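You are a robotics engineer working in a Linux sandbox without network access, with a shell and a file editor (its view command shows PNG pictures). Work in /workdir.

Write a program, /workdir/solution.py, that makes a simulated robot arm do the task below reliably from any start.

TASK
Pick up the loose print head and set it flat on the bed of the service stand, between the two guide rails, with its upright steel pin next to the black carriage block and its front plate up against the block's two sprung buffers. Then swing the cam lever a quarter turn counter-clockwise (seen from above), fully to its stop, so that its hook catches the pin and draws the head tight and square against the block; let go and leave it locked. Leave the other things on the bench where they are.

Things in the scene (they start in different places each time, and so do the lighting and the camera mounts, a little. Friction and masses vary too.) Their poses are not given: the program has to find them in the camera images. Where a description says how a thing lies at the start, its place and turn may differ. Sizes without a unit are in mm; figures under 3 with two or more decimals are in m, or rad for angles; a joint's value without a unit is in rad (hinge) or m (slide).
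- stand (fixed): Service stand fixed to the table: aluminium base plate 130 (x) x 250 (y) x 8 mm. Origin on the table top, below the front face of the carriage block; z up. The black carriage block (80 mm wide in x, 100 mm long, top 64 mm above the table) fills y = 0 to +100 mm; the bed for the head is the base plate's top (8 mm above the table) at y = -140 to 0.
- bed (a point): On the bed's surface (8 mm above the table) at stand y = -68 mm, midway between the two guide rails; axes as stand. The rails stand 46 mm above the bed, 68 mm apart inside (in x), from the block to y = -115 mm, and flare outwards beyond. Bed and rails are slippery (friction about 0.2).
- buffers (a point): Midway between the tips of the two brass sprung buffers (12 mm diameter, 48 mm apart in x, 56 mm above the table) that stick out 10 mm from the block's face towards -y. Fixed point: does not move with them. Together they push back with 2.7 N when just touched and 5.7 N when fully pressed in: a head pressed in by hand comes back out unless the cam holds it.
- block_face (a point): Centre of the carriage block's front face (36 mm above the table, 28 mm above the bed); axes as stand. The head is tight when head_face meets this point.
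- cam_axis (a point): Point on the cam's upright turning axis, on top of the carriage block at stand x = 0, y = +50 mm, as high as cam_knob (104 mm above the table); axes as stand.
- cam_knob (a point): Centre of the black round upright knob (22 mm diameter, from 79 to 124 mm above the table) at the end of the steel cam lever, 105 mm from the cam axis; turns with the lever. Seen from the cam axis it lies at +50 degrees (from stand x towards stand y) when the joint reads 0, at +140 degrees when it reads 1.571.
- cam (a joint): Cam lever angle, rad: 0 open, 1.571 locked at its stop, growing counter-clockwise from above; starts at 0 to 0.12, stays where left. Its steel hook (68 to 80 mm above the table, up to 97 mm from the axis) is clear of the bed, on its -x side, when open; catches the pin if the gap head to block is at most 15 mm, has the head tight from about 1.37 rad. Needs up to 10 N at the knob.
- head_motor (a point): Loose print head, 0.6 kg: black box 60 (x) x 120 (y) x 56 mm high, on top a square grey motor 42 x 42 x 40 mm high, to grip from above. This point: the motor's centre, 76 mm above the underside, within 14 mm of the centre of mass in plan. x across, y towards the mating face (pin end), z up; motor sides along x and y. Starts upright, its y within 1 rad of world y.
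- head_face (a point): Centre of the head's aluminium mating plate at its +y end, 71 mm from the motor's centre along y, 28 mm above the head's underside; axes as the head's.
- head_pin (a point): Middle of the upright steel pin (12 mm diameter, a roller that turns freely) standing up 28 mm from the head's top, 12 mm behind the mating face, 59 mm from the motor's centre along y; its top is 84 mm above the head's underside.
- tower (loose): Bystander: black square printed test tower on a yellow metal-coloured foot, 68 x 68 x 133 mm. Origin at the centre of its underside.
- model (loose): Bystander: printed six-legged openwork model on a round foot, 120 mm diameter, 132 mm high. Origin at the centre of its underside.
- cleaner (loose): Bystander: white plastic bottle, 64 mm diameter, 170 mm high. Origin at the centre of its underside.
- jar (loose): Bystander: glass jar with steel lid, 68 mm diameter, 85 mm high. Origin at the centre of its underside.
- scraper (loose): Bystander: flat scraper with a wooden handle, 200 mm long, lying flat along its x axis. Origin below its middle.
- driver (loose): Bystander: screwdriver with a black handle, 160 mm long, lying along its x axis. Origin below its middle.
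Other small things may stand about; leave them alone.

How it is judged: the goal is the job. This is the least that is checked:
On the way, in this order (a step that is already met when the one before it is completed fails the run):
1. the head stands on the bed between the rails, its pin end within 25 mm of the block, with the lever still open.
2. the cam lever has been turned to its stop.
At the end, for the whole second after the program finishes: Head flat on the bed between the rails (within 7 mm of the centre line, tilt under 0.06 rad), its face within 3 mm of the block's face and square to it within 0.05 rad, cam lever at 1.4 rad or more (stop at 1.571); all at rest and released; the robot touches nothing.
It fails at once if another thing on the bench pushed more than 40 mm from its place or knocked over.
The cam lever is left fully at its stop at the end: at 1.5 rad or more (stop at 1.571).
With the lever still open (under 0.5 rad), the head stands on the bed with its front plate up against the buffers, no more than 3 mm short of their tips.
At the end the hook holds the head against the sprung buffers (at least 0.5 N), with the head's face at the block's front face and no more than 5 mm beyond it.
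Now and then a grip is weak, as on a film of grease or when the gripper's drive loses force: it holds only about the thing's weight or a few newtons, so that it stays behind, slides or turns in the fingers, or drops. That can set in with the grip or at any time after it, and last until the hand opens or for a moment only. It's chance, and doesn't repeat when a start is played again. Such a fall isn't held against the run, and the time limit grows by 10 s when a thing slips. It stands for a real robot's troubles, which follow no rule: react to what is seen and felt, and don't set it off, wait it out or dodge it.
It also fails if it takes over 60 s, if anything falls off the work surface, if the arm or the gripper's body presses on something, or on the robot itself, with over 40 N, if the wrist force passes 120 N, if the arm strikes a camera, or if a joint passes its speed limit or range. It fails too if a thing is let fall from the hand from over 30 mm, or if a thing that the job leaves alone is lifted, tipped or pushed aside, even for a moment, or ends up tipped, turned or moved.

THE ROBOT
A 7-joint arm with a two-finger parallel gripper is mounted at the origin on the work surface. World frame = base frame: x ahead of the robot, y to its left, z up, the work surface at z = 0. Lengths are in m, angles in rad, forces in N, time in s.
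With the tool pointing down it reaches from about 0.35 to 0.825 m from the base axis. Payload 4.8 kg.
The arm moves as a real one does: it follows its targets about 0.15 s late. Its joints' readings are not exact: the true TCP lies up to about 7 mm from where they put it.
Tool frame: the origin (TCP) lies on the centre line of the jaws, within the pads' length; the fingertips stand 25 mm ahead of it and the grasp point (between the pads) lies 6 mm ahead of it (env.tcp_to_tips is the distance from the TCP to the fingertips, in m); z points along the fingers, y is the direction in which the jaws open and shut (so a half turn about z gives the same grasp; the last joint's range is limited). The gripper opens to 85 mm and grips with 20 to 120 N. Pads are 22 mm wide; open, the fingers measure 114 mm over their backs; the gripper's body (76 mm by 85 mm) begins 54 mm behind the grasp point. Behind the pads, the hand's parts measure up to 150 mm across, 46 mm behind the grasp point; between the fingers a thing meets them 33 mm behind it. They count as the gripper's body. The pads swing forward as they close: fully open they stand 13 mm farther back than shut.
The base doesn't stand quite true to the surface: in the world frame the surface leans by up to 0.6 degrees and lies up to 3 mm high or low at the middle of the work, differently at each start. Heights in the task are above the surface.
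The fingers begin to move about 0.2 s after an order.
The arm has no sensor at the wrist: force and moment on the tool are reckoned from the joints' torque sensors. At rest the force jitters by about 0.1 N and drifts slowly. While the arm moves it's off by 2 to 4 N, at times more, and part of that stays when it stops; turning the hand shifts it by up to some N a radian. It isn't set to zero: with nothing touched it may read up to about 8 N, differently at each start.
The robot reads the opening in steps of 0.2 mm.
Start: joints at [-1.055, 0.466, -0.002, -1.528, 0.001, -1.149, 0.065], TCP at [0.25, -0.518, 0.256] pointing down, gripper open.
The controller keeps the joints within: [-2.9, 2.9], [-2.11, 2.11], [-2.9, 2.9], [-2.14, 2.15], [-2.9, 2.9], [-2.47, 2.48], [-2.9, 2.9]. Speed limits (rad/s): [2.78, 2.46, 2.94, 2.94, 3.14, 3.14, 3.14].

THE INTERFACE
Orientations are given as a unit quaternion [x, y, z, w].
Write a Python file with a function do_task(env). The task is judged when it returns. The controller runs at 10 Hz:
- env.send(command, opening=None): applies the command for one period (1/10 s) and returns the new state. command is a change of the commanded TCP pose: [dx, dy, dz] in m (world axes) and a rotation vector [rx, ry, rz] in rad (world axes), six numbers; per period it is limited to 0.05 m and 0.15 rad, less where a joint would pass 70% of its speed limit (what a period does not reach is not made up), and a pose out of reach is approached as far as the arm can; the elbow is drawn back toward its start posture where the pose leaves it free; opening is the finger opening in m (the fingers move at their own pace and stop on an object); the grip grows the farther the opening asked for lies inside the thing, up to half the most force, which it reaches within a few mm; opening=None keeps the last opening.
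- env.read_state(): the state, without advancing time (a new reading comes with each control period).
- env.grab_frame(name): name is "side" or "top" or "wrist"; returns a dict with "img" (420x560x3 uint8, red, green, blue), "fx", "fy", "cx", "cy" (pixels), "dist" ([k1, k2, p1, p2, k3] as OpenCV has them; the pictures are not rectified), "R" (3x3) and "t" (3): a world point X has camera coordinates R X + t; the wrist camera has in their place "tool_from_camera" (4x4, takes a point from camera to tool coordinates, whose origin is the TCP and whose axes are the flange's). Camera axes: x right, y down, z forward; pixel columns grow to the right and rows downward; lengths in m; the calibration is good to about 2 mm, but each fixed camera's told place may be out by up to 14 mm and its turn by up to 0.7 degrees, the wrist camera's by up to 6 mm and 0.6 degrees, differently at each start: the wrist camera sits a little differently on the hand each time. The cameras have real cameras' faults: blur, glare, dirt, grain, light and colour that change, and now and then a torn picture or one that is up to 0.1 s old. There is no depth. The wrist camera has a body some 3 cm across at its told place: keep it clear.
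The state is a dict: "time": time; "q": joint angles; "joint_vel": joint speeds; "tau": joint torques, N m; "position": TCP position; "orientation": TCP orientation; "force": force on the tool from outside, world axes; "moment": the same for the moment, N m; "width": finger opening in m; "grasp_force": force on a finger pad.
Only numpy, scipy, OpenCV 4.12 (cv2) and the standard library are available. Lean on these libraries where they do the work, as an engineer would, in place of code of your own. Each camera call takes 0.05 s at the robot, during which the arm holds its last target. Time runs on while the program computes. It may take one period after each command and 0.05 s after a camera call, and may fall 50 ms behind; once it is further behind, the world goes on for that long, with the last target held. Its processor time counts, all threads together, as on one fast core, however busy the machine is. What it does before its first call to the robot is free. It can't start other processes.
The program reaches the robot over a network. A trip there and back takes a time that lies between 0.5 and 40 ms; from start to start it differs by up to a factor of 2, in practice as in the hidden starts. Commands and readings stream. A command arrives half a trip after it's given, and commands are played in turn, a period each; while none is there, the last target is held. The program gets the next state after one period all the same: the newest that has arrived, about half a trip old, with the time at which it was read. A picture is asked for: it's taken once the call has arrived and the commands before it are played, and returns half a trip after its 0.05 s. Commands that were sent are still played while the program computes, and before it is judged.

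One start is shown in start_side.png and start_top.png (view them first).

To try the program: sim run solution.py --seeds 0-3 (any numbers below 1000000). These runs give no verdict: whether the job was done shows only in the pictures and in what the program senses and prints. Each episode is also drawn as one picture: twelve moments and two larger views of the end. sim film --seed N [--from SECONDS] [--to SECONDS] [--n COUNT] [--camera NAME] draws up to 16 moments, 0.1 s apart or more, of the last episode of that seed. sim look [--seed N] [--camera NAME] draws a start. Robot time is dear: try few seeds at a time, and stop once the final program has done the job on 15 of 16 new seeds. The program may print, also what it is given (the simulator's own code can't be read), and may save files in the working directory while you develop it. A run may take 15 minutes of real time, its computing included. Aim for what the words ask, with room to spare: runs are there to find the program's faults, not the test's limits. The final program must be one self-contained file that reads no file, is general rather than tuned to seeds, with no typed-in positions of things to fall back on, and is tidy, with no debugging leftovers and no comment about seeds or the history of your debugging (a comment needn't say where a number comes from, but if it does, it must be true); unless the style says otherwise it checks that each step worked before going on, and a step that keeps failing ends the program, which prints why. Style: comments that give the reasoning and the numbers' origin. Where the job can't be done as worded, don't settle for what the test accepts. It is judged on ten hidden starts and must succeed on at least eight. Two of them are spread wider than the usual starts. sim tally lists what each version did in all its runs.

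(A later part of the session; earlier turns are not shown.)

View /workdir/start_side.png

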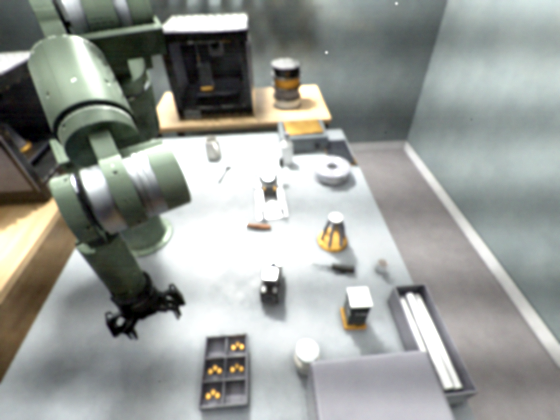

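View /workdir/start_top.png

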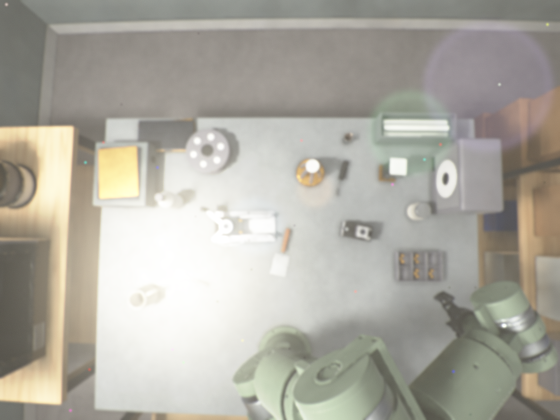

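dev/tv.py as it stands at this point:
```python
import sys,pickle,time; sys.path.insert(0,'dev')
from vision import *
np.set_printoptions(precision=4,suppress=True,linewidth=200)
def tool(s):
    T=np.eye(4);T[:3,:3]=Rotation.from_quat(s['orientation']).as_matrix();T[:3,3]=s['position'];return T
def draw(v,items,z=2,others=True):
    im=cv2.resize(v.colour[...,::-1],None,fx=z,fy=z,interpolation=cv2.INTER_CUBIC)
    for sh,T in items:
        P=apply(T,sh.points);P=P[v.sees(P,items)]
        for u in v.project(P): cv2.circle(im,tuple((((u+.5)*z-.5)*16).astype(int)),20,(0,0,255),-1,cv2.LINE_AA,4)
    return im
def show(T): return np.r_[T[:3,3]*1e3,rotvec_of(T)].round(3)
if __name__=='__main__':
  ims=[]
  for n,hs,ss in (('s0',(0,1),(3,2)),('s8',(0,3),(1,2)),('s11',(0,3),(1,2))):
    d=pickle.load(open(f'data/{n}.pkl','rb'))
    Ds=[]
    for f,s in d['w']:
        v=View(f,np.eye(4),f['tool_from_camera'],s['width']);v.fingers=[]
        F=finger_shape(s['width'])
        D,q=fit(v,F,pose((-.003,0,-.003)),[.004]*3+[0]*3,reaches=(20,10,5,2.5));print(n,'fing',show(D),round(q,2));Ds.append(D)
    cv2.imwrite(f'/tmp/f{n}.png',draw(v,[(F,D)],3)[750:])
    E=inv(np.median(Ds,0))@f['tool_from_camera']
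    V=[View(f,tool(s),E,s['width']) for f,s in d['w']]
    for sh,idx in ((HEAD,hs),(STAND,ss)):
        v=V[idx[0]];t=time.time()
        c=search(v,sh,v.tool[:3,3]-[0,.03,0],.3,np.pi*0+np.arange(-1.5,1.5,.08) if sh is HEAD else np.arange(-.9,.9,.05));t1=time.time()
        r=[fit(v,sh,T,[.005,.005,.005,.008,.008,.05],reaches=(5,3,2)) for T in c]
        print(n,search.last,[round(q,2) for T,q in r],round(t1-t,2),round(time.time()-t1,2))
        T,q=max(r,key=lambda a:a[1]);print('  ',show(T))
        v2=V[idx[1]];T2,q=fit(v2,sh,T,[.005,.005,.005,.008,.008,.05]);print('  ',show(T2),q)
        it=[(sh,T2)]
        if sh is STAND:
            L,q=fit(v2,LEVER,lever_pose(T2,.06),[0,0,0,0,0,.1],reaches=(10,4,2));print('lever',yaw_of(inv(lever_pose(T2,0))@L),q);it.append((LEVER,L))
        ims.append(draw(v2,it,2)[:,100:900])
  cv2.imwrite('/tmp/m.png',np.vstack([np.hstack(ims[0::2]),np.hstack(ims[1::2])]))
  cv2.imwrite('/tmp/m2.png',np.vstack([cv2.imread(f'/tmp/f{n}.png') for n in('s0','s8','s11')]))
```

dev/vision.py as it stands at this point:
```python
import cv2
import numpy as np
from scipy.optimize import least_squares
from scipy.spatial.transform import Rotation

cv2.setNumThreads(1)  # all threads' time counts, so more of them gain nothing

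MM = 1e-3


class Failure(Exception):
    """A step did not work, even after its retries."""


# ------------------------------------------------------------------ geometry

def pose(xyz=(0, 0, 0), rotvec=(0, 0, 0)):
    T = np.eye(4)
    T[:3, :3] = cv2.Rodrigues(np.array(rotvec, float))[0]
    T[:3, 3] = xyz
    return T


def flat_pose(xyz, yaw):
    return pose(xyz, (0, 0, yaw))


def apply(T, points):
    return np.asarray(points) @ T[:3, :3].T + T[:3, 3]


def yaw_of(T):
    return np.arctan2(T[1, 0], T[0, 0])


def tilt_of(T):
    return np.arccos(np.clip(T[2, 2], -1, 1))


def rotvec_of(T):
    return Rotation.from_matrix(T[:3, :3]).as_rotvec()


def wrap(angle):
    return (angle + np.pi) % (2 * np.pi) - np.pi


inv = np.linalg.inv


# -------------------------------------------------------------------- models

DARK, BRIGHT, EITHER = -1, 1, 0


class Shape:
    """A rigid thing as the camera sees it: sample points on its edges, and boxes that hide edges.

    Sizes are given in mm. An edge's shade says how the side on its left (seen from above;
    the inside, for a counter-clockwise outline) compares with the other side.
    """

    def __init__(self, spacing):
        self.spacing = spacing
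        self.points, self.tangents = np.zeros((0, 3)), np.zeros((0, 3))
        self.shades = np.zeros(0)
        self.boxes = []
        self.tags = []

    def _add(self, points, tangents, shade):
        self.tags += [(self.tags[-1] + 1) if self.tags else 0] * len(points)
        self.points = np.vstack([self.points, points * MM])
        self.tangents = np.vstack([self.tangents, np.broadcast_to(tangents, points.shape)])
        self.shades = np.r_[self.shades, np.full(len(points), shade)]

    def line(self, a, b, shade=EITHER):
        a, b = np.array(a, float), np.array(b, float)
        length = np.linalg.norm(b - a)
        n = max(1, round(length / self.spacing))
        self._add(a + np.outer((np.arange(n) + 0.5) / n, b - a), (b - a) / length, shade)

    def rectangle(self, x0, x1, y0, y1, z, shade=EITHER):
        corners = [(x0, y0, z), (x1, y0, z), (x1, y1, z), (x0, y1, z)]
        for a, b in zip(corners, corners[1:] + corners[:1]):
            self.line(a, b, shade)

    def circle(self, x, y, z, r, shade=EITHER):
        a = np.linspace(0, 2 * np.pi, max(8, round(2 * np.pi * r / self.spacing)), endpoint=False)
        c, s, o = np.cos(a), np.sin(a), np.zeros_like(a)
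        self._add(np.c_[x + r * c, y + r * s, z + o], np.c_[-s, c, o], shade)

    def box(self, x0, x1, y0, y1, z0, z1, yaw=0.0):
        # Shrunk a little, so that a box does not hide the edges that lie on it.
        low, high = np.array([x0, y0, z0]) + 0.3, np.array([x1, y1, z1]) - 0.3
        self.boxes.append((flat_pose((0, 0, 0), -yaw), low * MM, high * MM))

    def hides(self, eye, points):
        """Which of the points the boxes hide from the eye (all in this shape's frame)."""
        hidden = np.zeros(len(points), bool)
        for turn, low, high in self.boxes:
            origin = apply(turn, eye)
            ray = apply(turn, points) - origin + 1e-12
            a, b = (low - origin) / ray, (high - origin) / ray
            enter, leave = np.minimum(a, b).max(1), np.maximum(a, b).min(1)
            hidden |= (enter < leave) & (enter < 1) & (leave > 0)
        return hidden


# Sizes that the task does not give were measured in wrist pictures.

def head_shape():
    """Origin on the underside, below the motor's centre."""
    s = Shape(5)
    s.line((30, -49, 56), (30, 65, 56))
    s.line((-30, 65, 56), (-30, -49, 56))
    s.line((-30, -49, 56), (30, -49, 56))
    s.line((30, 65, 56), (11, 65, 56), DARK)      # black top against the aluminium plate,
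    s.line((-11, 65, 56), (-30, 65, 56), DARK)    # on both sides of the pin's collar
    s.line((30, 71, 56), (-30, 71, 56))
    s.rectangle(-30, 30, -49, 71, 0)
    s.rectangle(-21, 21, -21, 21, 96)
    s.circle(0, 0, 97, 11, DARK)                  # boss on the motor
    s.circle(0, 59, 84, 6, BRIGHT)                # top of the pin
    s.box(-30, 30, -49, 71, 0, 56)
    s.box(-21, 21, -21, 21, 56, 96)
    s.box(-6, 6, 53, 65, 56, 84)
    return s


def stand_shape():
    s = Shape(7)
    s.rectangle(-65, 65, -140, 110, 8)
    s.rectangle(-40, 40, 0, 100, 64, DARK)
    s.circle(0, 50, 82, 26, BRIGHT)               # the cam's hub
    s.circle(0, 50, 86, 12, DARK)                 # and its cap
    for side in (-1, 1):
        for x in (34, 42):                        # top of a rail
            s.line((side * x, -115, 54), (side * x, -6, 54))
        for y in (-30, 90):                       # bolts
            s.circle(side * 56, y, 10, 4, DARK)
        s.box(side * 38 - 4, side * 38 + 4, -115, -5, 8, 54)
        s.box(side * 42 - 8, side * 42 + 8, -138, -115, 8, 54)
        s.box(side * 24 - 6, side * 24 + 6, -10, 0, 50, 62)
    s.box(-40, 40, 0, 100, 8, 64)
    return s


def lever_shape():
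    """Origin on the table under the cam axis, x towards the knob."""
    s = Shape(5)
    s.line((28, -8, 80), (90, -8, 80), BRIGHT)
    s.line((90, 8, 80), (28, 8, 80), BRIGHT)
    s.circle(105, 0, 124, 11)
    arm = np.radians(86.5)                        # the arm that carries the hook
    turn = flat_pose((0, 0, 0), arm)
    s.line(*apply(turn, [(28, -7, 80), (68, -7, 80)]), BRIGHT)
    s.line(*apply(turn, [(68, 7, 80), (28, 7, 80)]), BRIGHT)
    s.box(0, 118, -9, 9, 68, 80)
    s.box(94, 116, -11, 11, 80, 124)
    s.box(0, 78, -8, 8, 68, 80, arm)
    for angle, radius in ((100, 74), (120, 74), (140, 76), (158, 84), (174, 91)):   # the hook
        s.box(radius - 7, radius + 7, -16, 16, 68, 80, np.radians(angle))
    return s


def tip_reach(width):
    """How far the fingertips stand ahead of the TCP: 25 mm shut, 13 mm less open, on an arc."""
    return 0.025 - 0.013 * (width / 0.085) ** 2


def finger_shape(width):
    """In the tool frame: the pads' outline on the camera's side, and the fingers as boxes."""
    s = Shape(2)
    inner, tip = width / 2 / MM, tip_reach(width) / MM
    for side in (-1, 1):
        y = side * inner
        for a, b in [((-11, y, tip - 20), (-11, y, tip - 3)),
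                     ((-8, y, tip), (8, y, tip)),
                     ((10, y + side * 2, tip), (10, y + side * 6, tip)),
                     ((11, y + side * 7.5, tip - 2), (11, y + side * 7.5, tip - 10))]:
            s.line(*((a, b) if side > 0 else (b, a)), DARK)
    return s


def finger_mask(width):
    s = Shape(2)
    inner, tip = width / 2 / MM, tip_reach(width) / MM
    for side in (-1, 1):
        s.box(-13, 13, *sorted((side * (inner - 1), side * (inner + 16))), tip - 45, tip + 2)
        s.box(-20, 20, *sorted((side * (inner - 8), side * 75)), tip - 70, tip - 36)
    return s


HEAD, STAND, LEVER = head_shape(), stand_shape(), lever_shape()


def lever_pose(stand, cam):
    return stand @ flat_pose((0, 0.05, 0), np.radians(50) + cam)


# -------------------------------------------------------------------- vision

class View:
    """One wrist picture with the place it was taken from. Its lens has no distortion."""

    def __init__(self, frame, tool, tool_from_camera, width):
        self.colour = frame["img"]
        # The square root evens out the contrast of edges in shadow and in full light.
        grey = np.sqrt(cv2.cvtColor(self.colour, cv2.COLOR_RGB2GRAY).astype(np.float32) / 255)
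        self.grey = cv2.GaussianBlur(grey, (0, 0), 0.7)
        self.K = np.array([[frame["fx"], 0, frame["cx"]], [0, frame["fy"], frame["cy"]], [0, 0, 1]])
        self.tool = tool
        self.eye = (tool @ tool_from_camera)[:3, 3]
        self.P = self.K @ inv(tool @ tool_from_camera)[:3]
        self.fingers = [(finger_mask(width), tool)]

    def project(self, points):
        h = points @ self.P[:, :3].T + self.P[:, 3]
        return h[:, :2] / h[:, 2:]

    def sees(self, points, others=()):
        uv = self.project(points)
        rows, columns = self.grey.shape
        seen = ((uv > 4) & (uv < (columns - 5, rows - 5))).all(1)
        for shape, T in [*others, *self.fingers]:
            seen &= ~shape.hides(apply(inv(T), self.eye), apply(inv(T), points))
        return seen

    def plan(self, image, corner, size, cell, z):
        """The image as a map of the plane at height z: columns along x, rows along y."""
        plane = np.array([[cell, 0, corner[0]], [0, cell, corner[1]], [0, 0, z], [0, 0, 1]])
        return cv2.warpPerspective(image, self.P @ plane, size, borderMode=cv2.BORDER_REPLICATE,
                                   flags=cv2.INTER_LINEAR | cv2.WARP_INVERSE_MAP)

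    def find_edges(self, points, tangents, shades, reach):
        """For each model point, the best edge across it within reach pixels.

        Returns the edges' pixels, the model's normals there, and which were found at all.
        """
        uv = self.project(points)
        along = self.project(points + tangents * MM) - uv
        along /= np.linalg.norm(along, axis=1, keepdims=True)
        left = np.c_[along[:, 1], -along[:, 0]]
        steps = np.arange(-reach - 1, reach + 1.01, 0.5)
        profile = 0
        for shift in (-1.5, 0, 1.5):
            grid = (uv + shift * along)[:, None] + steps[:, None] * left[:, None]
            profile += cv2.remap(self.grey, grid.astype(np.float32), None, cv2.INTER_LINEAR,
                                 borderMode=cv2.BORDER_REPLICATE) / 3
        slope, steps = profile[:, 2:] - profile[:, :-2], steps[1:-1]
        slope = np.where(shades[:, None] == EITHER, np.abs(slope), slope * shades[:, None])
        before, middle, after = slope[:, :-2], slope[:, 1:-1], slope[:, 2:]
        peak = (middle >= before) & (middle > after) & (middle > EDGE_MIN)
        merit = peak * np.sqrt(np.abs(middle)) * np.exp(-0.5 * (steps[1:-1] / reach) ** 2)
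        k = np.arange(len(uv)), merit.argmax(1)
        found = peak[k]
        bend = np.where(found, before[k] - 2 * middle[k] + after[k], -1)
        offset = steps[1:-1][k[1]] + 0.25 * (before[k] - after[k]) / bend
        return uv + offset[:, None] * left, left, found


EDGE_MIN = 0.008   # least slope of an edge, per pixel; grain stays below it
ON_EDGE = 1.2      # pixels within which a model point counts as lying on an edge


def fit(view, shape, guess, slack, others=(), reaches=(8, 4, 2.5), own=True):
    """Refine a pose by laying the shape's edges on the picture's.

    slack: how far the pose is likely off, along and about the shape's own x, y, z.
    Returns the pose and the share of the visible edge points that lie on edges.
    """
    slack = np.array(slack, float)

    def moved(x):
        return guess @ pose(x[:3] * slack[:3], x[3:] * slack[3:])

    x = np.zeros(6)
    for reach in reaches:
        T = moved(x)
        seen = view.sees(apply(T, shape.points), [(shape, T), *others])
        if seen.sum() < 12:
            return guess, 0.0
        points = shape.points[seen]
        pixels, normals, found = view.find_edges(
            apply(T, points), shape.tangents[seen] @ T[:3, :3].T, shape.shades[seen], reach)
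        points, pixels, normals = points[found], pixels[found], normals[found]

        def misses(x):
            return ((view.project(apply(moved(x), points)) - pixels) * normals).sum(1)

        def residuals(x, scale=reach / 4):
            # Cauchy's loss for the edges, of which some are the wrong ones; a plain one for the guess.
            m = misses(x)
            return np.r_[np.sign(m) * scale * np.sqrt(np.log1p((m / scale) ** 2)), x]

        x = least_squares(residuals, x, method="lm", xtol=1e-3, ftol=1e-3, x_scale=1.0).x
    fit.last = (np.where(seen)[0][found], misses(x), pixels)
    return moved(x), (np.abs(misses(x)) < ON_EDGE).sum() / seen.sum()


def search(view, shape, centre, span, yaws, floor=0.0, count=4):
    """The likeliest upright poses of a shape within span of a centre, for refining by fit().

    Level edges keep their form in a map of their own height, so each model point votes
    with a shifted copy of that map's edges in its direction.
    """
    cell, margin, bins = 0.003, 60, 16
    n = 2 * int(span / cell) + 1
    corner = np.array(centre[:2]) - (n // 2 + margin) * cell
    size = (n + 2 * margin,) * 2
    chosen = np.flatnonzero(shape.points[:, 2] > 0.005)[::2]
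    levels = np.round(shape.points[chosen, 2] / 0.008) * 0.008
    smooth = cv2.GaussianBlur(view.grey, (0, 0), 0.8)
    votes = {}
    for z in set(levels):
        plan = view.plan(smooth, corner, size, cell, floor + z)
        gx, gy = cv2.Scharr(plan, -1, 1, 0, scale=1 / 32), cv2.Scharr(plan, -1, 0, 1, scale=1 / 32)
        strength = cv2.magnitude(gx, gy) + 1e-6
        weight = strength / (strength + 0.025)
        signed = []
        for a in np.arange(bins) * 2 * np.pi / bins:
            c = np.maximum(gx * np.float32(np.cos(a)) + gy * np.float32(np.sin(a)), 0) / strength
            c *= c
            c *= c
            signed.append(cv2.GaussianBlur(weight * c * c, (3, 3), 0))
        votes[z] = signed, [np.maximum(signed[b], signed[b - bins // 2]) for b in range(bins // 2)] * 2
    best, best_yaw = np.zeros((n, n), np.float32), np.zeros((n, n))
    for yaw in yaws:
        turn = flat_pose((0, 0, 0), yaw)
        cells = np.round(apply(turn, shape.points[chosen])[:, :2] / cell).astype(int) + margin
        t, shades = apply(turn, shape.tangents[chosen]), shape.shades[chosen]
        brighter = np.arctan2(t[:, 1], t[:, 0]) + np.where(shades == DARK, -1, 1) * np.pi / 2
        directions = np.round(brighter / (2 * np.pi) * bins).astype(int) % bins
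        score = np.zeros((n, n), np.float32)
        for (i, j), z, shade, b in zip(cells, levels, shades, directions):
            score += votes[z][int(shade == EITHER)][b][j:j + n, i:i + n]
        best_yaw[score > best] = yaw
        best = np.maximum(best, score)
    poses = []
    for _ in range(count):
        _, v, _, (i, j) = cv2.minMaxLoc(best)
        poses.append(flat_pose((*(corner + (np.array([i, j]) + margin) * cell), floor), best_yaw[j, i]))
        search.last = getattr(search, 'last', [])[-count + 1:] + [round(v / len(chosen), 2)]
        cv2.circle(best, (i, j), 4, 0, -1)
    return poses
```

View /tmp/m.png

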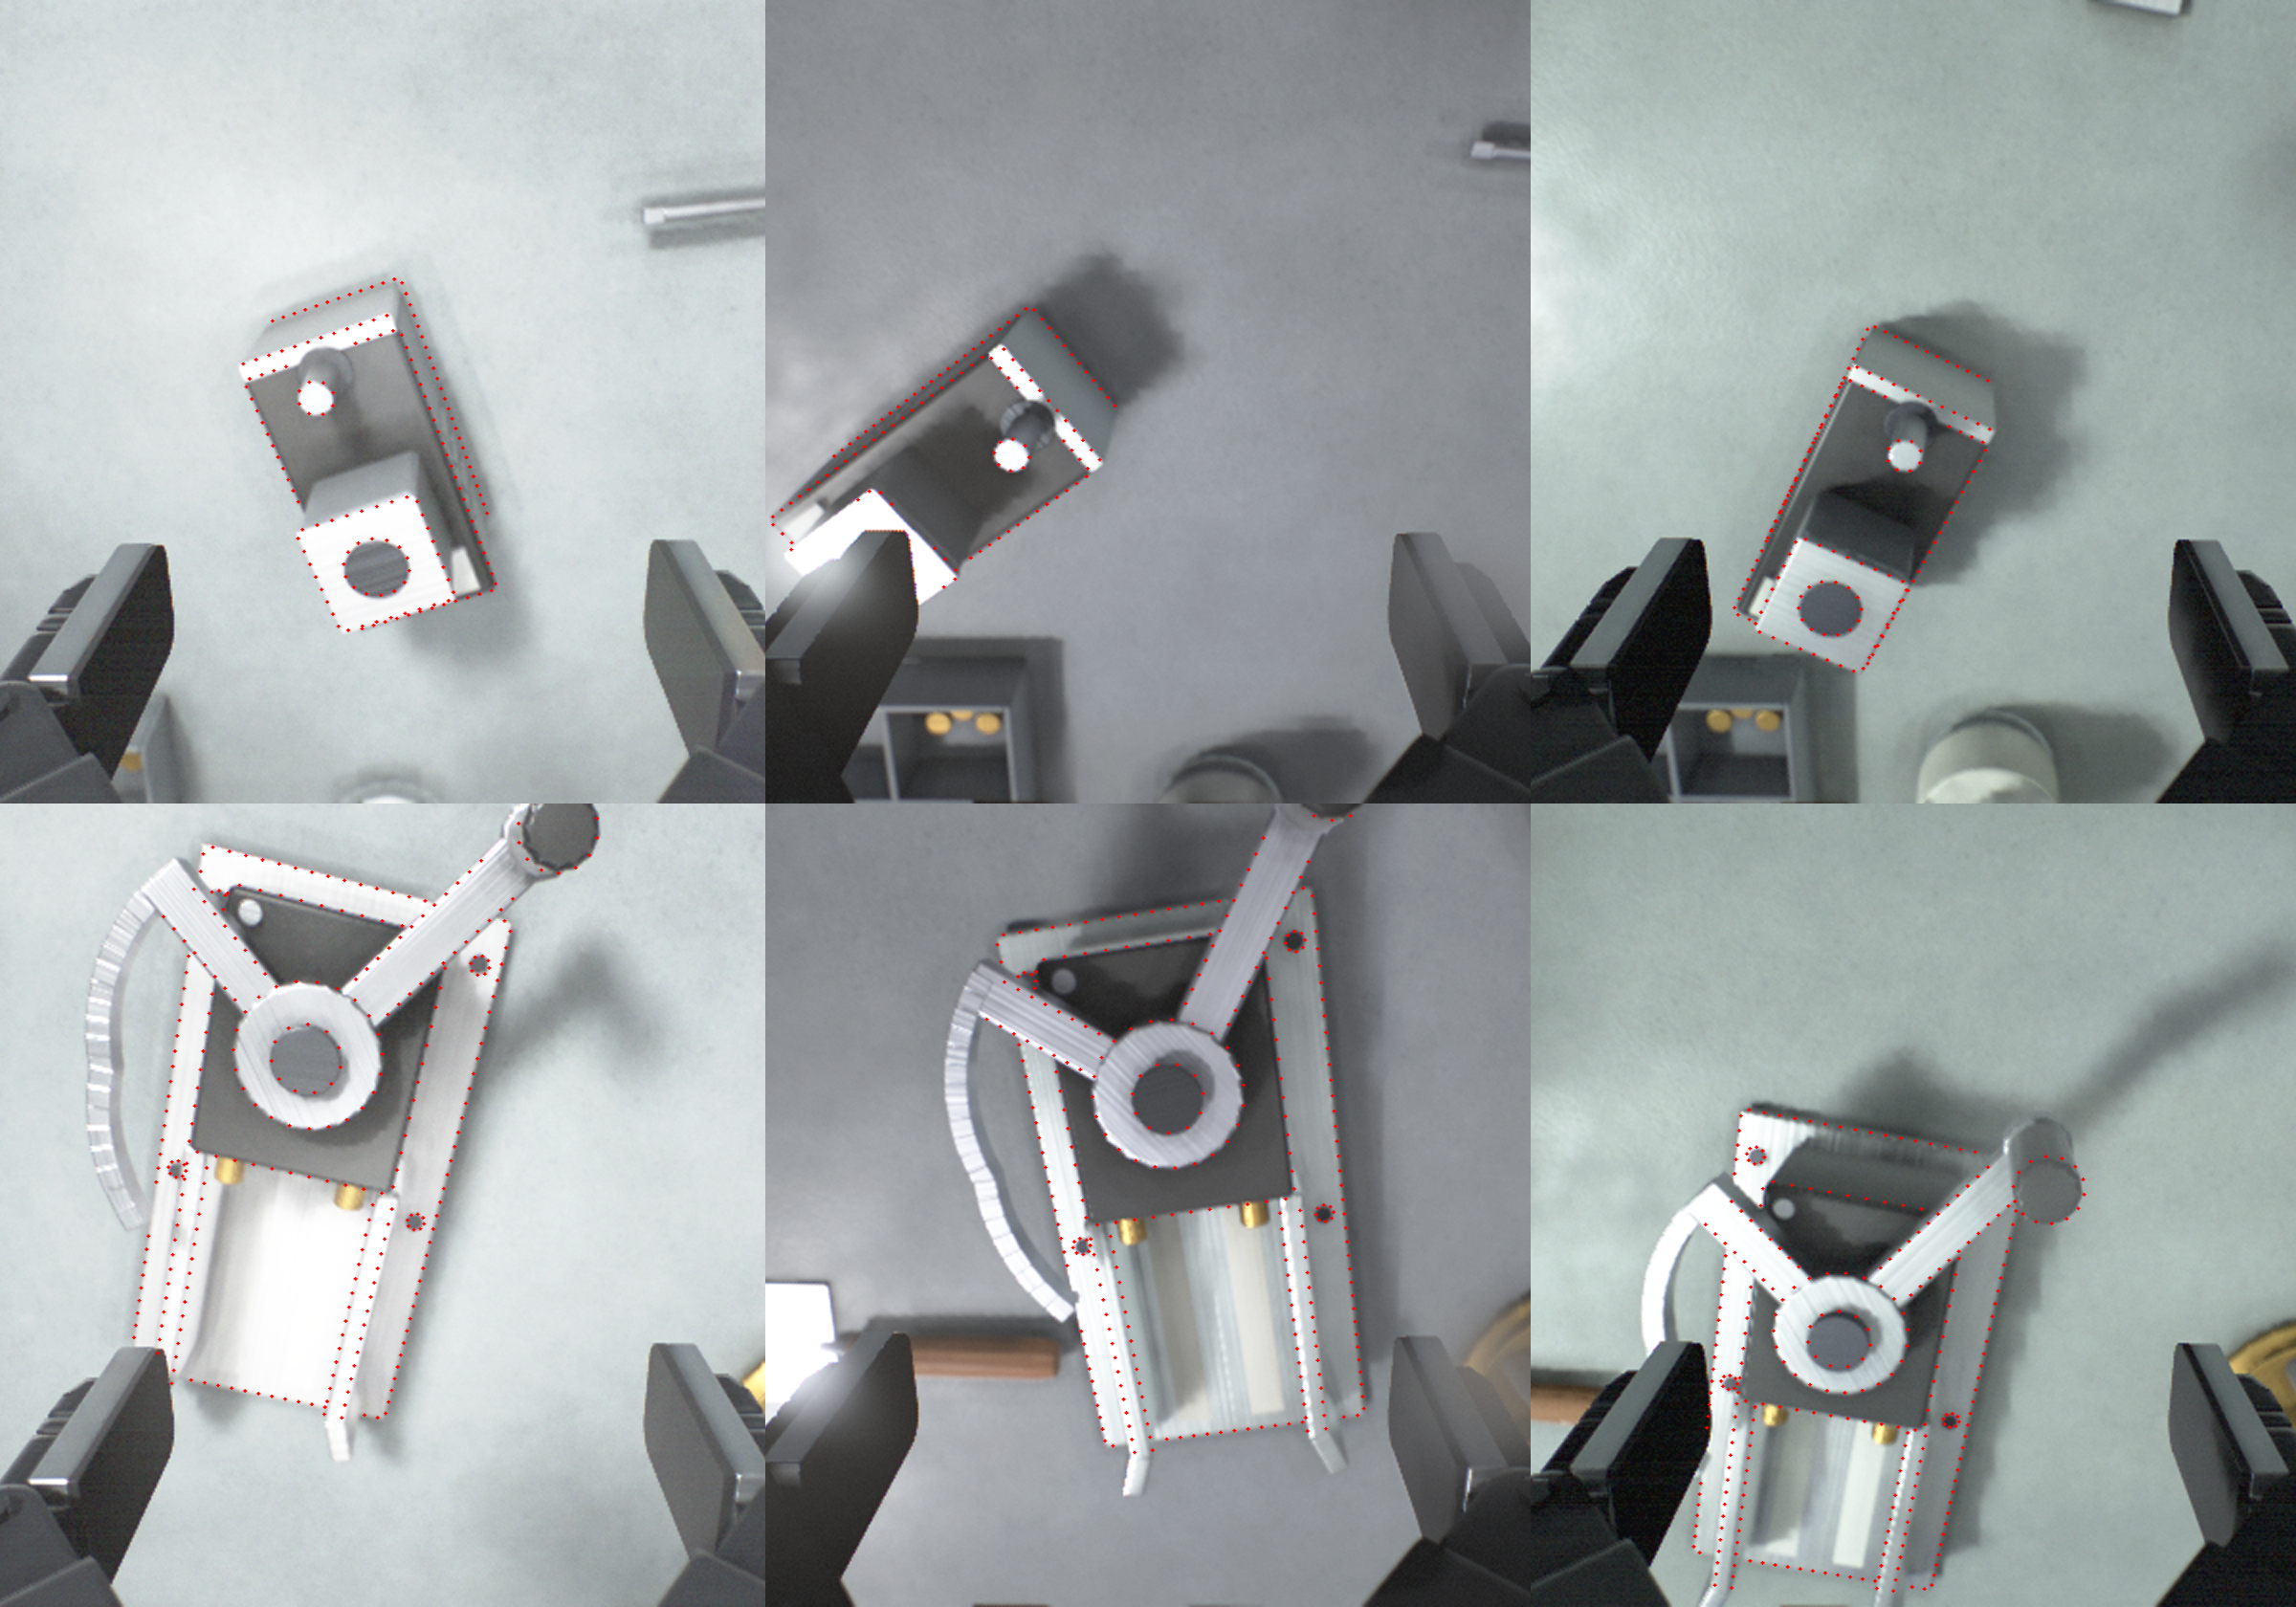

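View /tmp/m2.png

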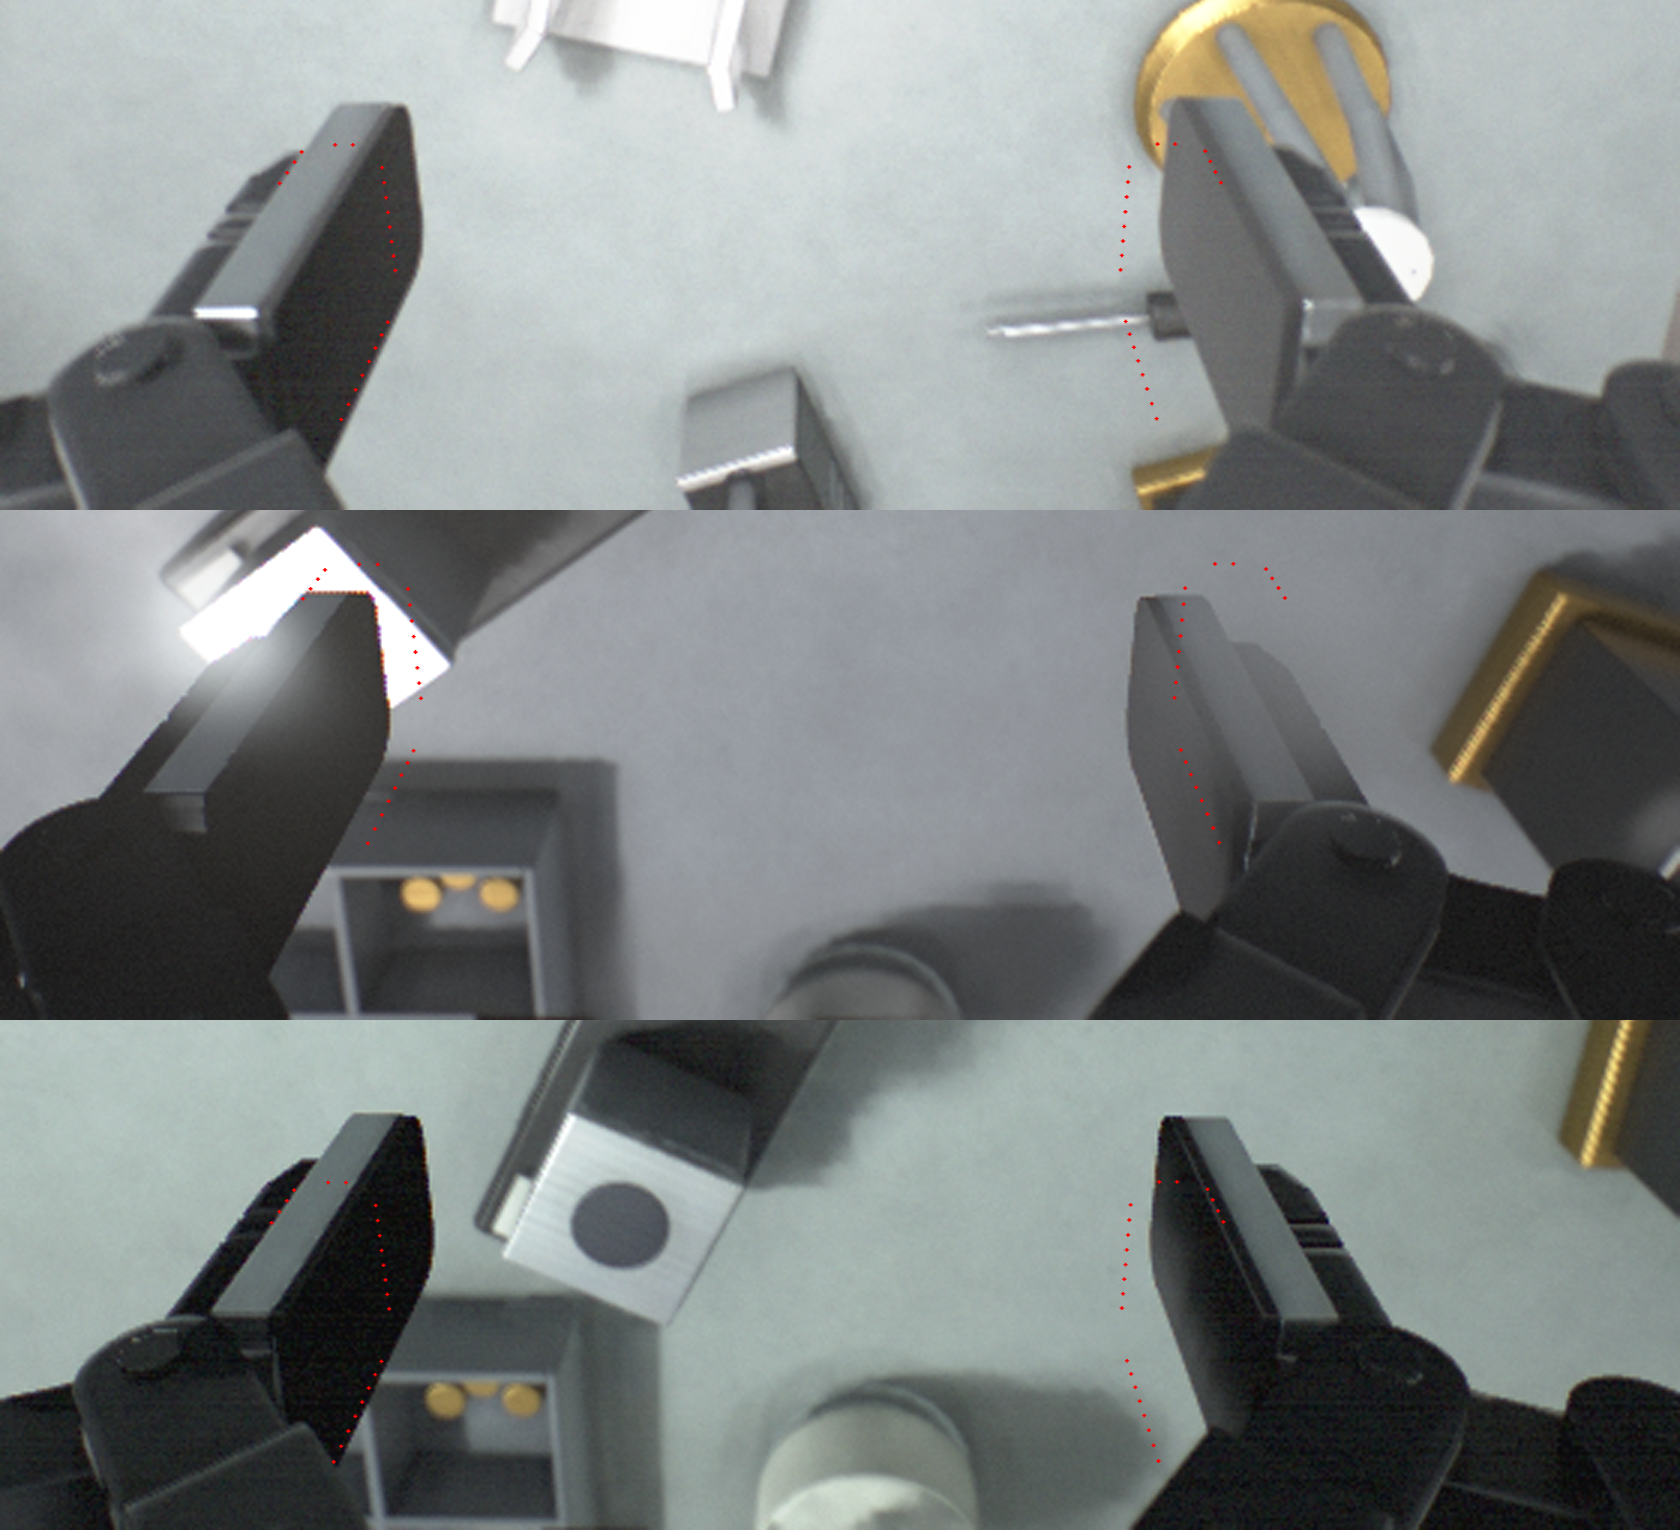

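```bash
cd /workdir; sed -i 's/s.line(\*((a, b) if side > 0 else (b, a)), DARK)/s.line(*((b, a) if side > 0 else (a, b)), DARK)/' dev/vision.py
python3 - <<'E'
s=open('dev/tv.py').read()
s=s.replace("Ds.append(D)","Ds.append(D);res(F)")
s=s.replace("if __name__","""def res(sh):
    i,m,_=fit.last;t=np.array(sh.tags)[i];print('     ',' '.join('%d:%.1f(%d)'%(k,np.median(m[t==k]),(t==k).sum()) for k in sorted(set(t))))
if __name__""")
s=s.replace("it=[(sh,T2)]","it=[(sh,T2)];res(sh)").replace("it.append((LEVER,L))","it.append((LEVER,L));res(LEVER)")
open('dev/tv.py','w').write(s)
E
python3 dev/tv.py
```

View /tmp/m2.png

```text
s0 fing [-4.027  2.893 -3.38   0.     0.     0.   ] 0.73
      0:0.0(8) 1:-0.1(8) 2:-2.8(2) 3:-2.8(3) 4:-0.7(8) 5:0.4(8) 6:-1.6(2)
s0 fing [-4.508  2.811 -3.133  0.     0.     0.   ] 0.68
      0:-0.3(8) 1:0.1(8) 2:-1.7(2) 3:-2.2(4) 4:-1.6(8) 5:-0.0(8) 6:-0.0(2) 7:-0.9(4)
s0 fing [-4.508  2.82  -3.099  0.     0.     0.   ] 0.68
      0:-0.3(8) 1:0.1(8) 2:-1.8(2) 3:-2.2(4) 4:-1.6(8) 5:-0.0(8) 6:-0.0(2) 7:-0.9(4)
s0 fing [-4.742  2.766 -3.245  0.     0.     0.   ] 0.73
      0:-0.7(8) 1:0.1(8) 2:-1.0(2) 3:-1.9(4) 4:-2.1(4) 5:-0.1(8) 6:0.2(2) 7:-0.5(4)
s0 [0.46, 0.29, 0.29, 0.29] [np.float64(0.92), np.float64(0.53), np.float64(0.31), np.float64(0.37)] 0.21 0.09
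   [ 535.146 -313.97     0.4      0.003   -0.001    0.342]
   [ 537.145 -313.643   -0.1      0.011   -0.005    0.337] 0.8012820512820513
      0:-0.1(23) 1:-0.3(11) 2:-0.3(12) 3:-1.0(4) 4:-1.3(4) 5:0.9(12) 7:-1.0(23) 8:-0.1(11) 10:0.9(8) 11:-0.2(8) 12:0.9(7) 13:-0.3(8) 14:-0.3(14) 15:-0.4(8)
s0 [0.37, 0.26, 0.25, 0.23] [np.float64(0.81), np.float64(0.4), np.float64(0.49), np.float64(0.49)] 0.31 0.1
   [497.583  82.635  -1.402  -0.004   0.002  -0.236]
   [498.407  83.512  -0.726  -0.004   0.003  -0.235] 0.7802197802197802
      0:0.3(13) 1:-0.1(36) 2:0.6(16) 3:-0.3(30) 4:0.1(11) 5:0.0(13) 6:-0.2(9) 7:-0.3(11) 8:-0.7(23) 9:0.8(11) 10:0.1(14) 11:-0.7(11) 12:-1.1(8) 13:-0.2(6) 14:-0.4(16) 15:2.0(16) 16:-0.4(8) 17:-0.6(8)
lever 0.0973192909422672 0.6530612244897959
      0:0.2(12) 1:0.9(12) 2:-0.3(7) 3:1.9(8) 4:-0.5(8)
s8 fing [-3.537 -1.356 -2.052  0.     0.     0.   ] 0.57
      0:-2.0(8) 1:0.6(8) 2:1.3(2) 3:-0.0(4) 4:1.0(8) 5:-1.6(8) 6:-0.7(2) 7:0.2(4)
s8 fing [-2.974 -0.909 -2.702  0.     0.     0.   ] 0.7
      0:-2.6(7) 1:0.2(8) 2:-0.2(2) 3:-0.1(4) 4:-0.9(8) 5:0.2(8) 6:-1.2(2) 7:-2.2(4)
s8 fing [-1.629 -0.987 -2.336  0.     0.     0.   ] 0.75
      0:-0.2(8) 1:0.2(8) 3:-1.2(2) 4:0.3(8) 5:-0.4(8)
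s8 fing [-2.692 -0.9   -2.738  0.     0.     0.   ] 0.66
      0:-2.0(8) 1:-0.0(8) 2:-0.1(2) 3:-0.8(4) 4:-0.6(8) 5:0.2(8) 6:-1.6(2) 7:-2.4(4)
s8 [0.4, 0.31, 0.29, 0.27] [np.float64(0.92), np.float64(0.28), np.float64(0.27), np.float64(0.62)] 0.1 0.08
   [ 399.135 -338.143   -5.792   -0.002   -0.003   -0.925]
   [ 399.124 -337.757   -4.112    0.004   -0.008   -0.923] 0.7739130434782608
      0:-0.2(13) 1:-2.7(23) 2:-2.2(3) 3:-0.2(4) 4:-0.4(4) 5:0.6(12) 8:0.1(11) 9:-0.1(24) 11:0.5(3) 12:-1.0(6) 13:0.6(3) 15:-0.4(8)
s8 [0.42, 0.3, 0.28, 0.28] [np.float64(0.81), np.float64(0.48), np.float64(0.5), np.float64(0.5)] 0.2 0.1
   [605.825  88.223  -1.515  -0.004  -0.004   0.145]
   [604.065  89.184  -2.599  -0.006  -0.002   0.147] 0.7964912280701755
      0:0.0(14) 1:0.0(36) 2:0.4(16) 3:0.3(34) 4:-0.7(11) 5:-0.5(13) 6:-0.6(9) 7:-0.4(12) 8:-0.7(21) 9:0.1(11) 10:-2.6(16) 11:-2.3(16) 12:-1.0(8) 13:-0.3(6) 14:0.4(16) 15:1.0(16) 16:-0.8(8) 17:-0.6(8)
lever 0.10289641536254207 0.6511627906976745
      0:-0.0(12) 1:-0.2(12) 2:-1.5(3) 3:1.8(7) 4:0.8(8)
s11 fing [-5.322  2.707  0.404  0.     0.     0.   ] 0.73
      0:-0.5(8) 1:0.3(8) 2:-2.6(2) 3:-3.0(4) 4:0.1(8) 5:-0.1(8) 6:-4.1(2)
s11 fing [-4.974  2.725  0.489  0.     0.     0.   ] 0.8
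      0:-0.2(8) 1:0.3(8) 2:-3.4(2) 4:0.5(8) 5:-0.3(8) 7:-0.0(3)
s11 fing [-6.266  2.86   0.64   0.     0.     0.   ] 0.68
      0:-2.0(8) 1:0.0(8) 2:-0.0(2) 3:-0.9(4) 4:-0.5(8) 5:0.1(8) 6:-1.6(2) 7:-2.0(4)
s11 fing [-6.262  2.862  0.631  0.     0.     0.   ] 0.68
      0:-1.9(8) 1:0.0(8) 2:-0.0(2) 3:-0.8(4) 4:-0.4(8) 5:0.1(8) 6:-1.5(2) 7:-2.0(4)
s11 [0.46, 0.35, 0.33, 0.32] [np.float64(0.87), np.float64(0.48), np.float64(0.33), np.float64(0.17)] 0.09 0.08
   [ 461.778 -354.224   -5.654   -0.006   -0.015   -0.455]
   [ 460.047 -354.395   -4.25    -0.002   -0.017   -0.458] 0.9367088607594937
      0:-0.5(23) 1:-0.2(23) 2:-1.3(2) 3:0.0(4) 4:0.2(4) 5:0.3(11) 8:-0.0(12) 9:-0.1(24) 10:0.1(8) 11:-0.8(8) 12:-0.4(8) 13:-0.2(8) 14:0.2(14) 15:-0.6(8)
s11 [0.33, 0.25, 0.25, 0.24] [np.float64(0.81), np.float64(0.56), np.float64(0.59), np.float64(0.51)] 0.22 0.09
   [549.852  -3.412  -3.779  -0.002  -0.014  -0.19 ]
   [547.299  -3.027  -5.196  -0.005  -0.014  -0.19 ] 0.6678966789667896
      0:-0.1(10) 1:0.0(35) 2:0.4(17) 3:0.0(22) 4:-0.4(11) 5:-0.5(12) 6:0.1(9) 7:-1.0(10) 8:-0.1(21) 9:0.5(11) 10:-2.5(16) 11:-1.8(16) 12:-0.6(8) 13:-0.2(8) 14:0.1(14) 15:0.9(14) 16:-0.7(8)
lever 0.10126748542070167 0.7169811320754716
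      0:0.4(11) 1:0.2(12) 2:-0.5(14) 3:0.5(8) 4:1.4(5)
```

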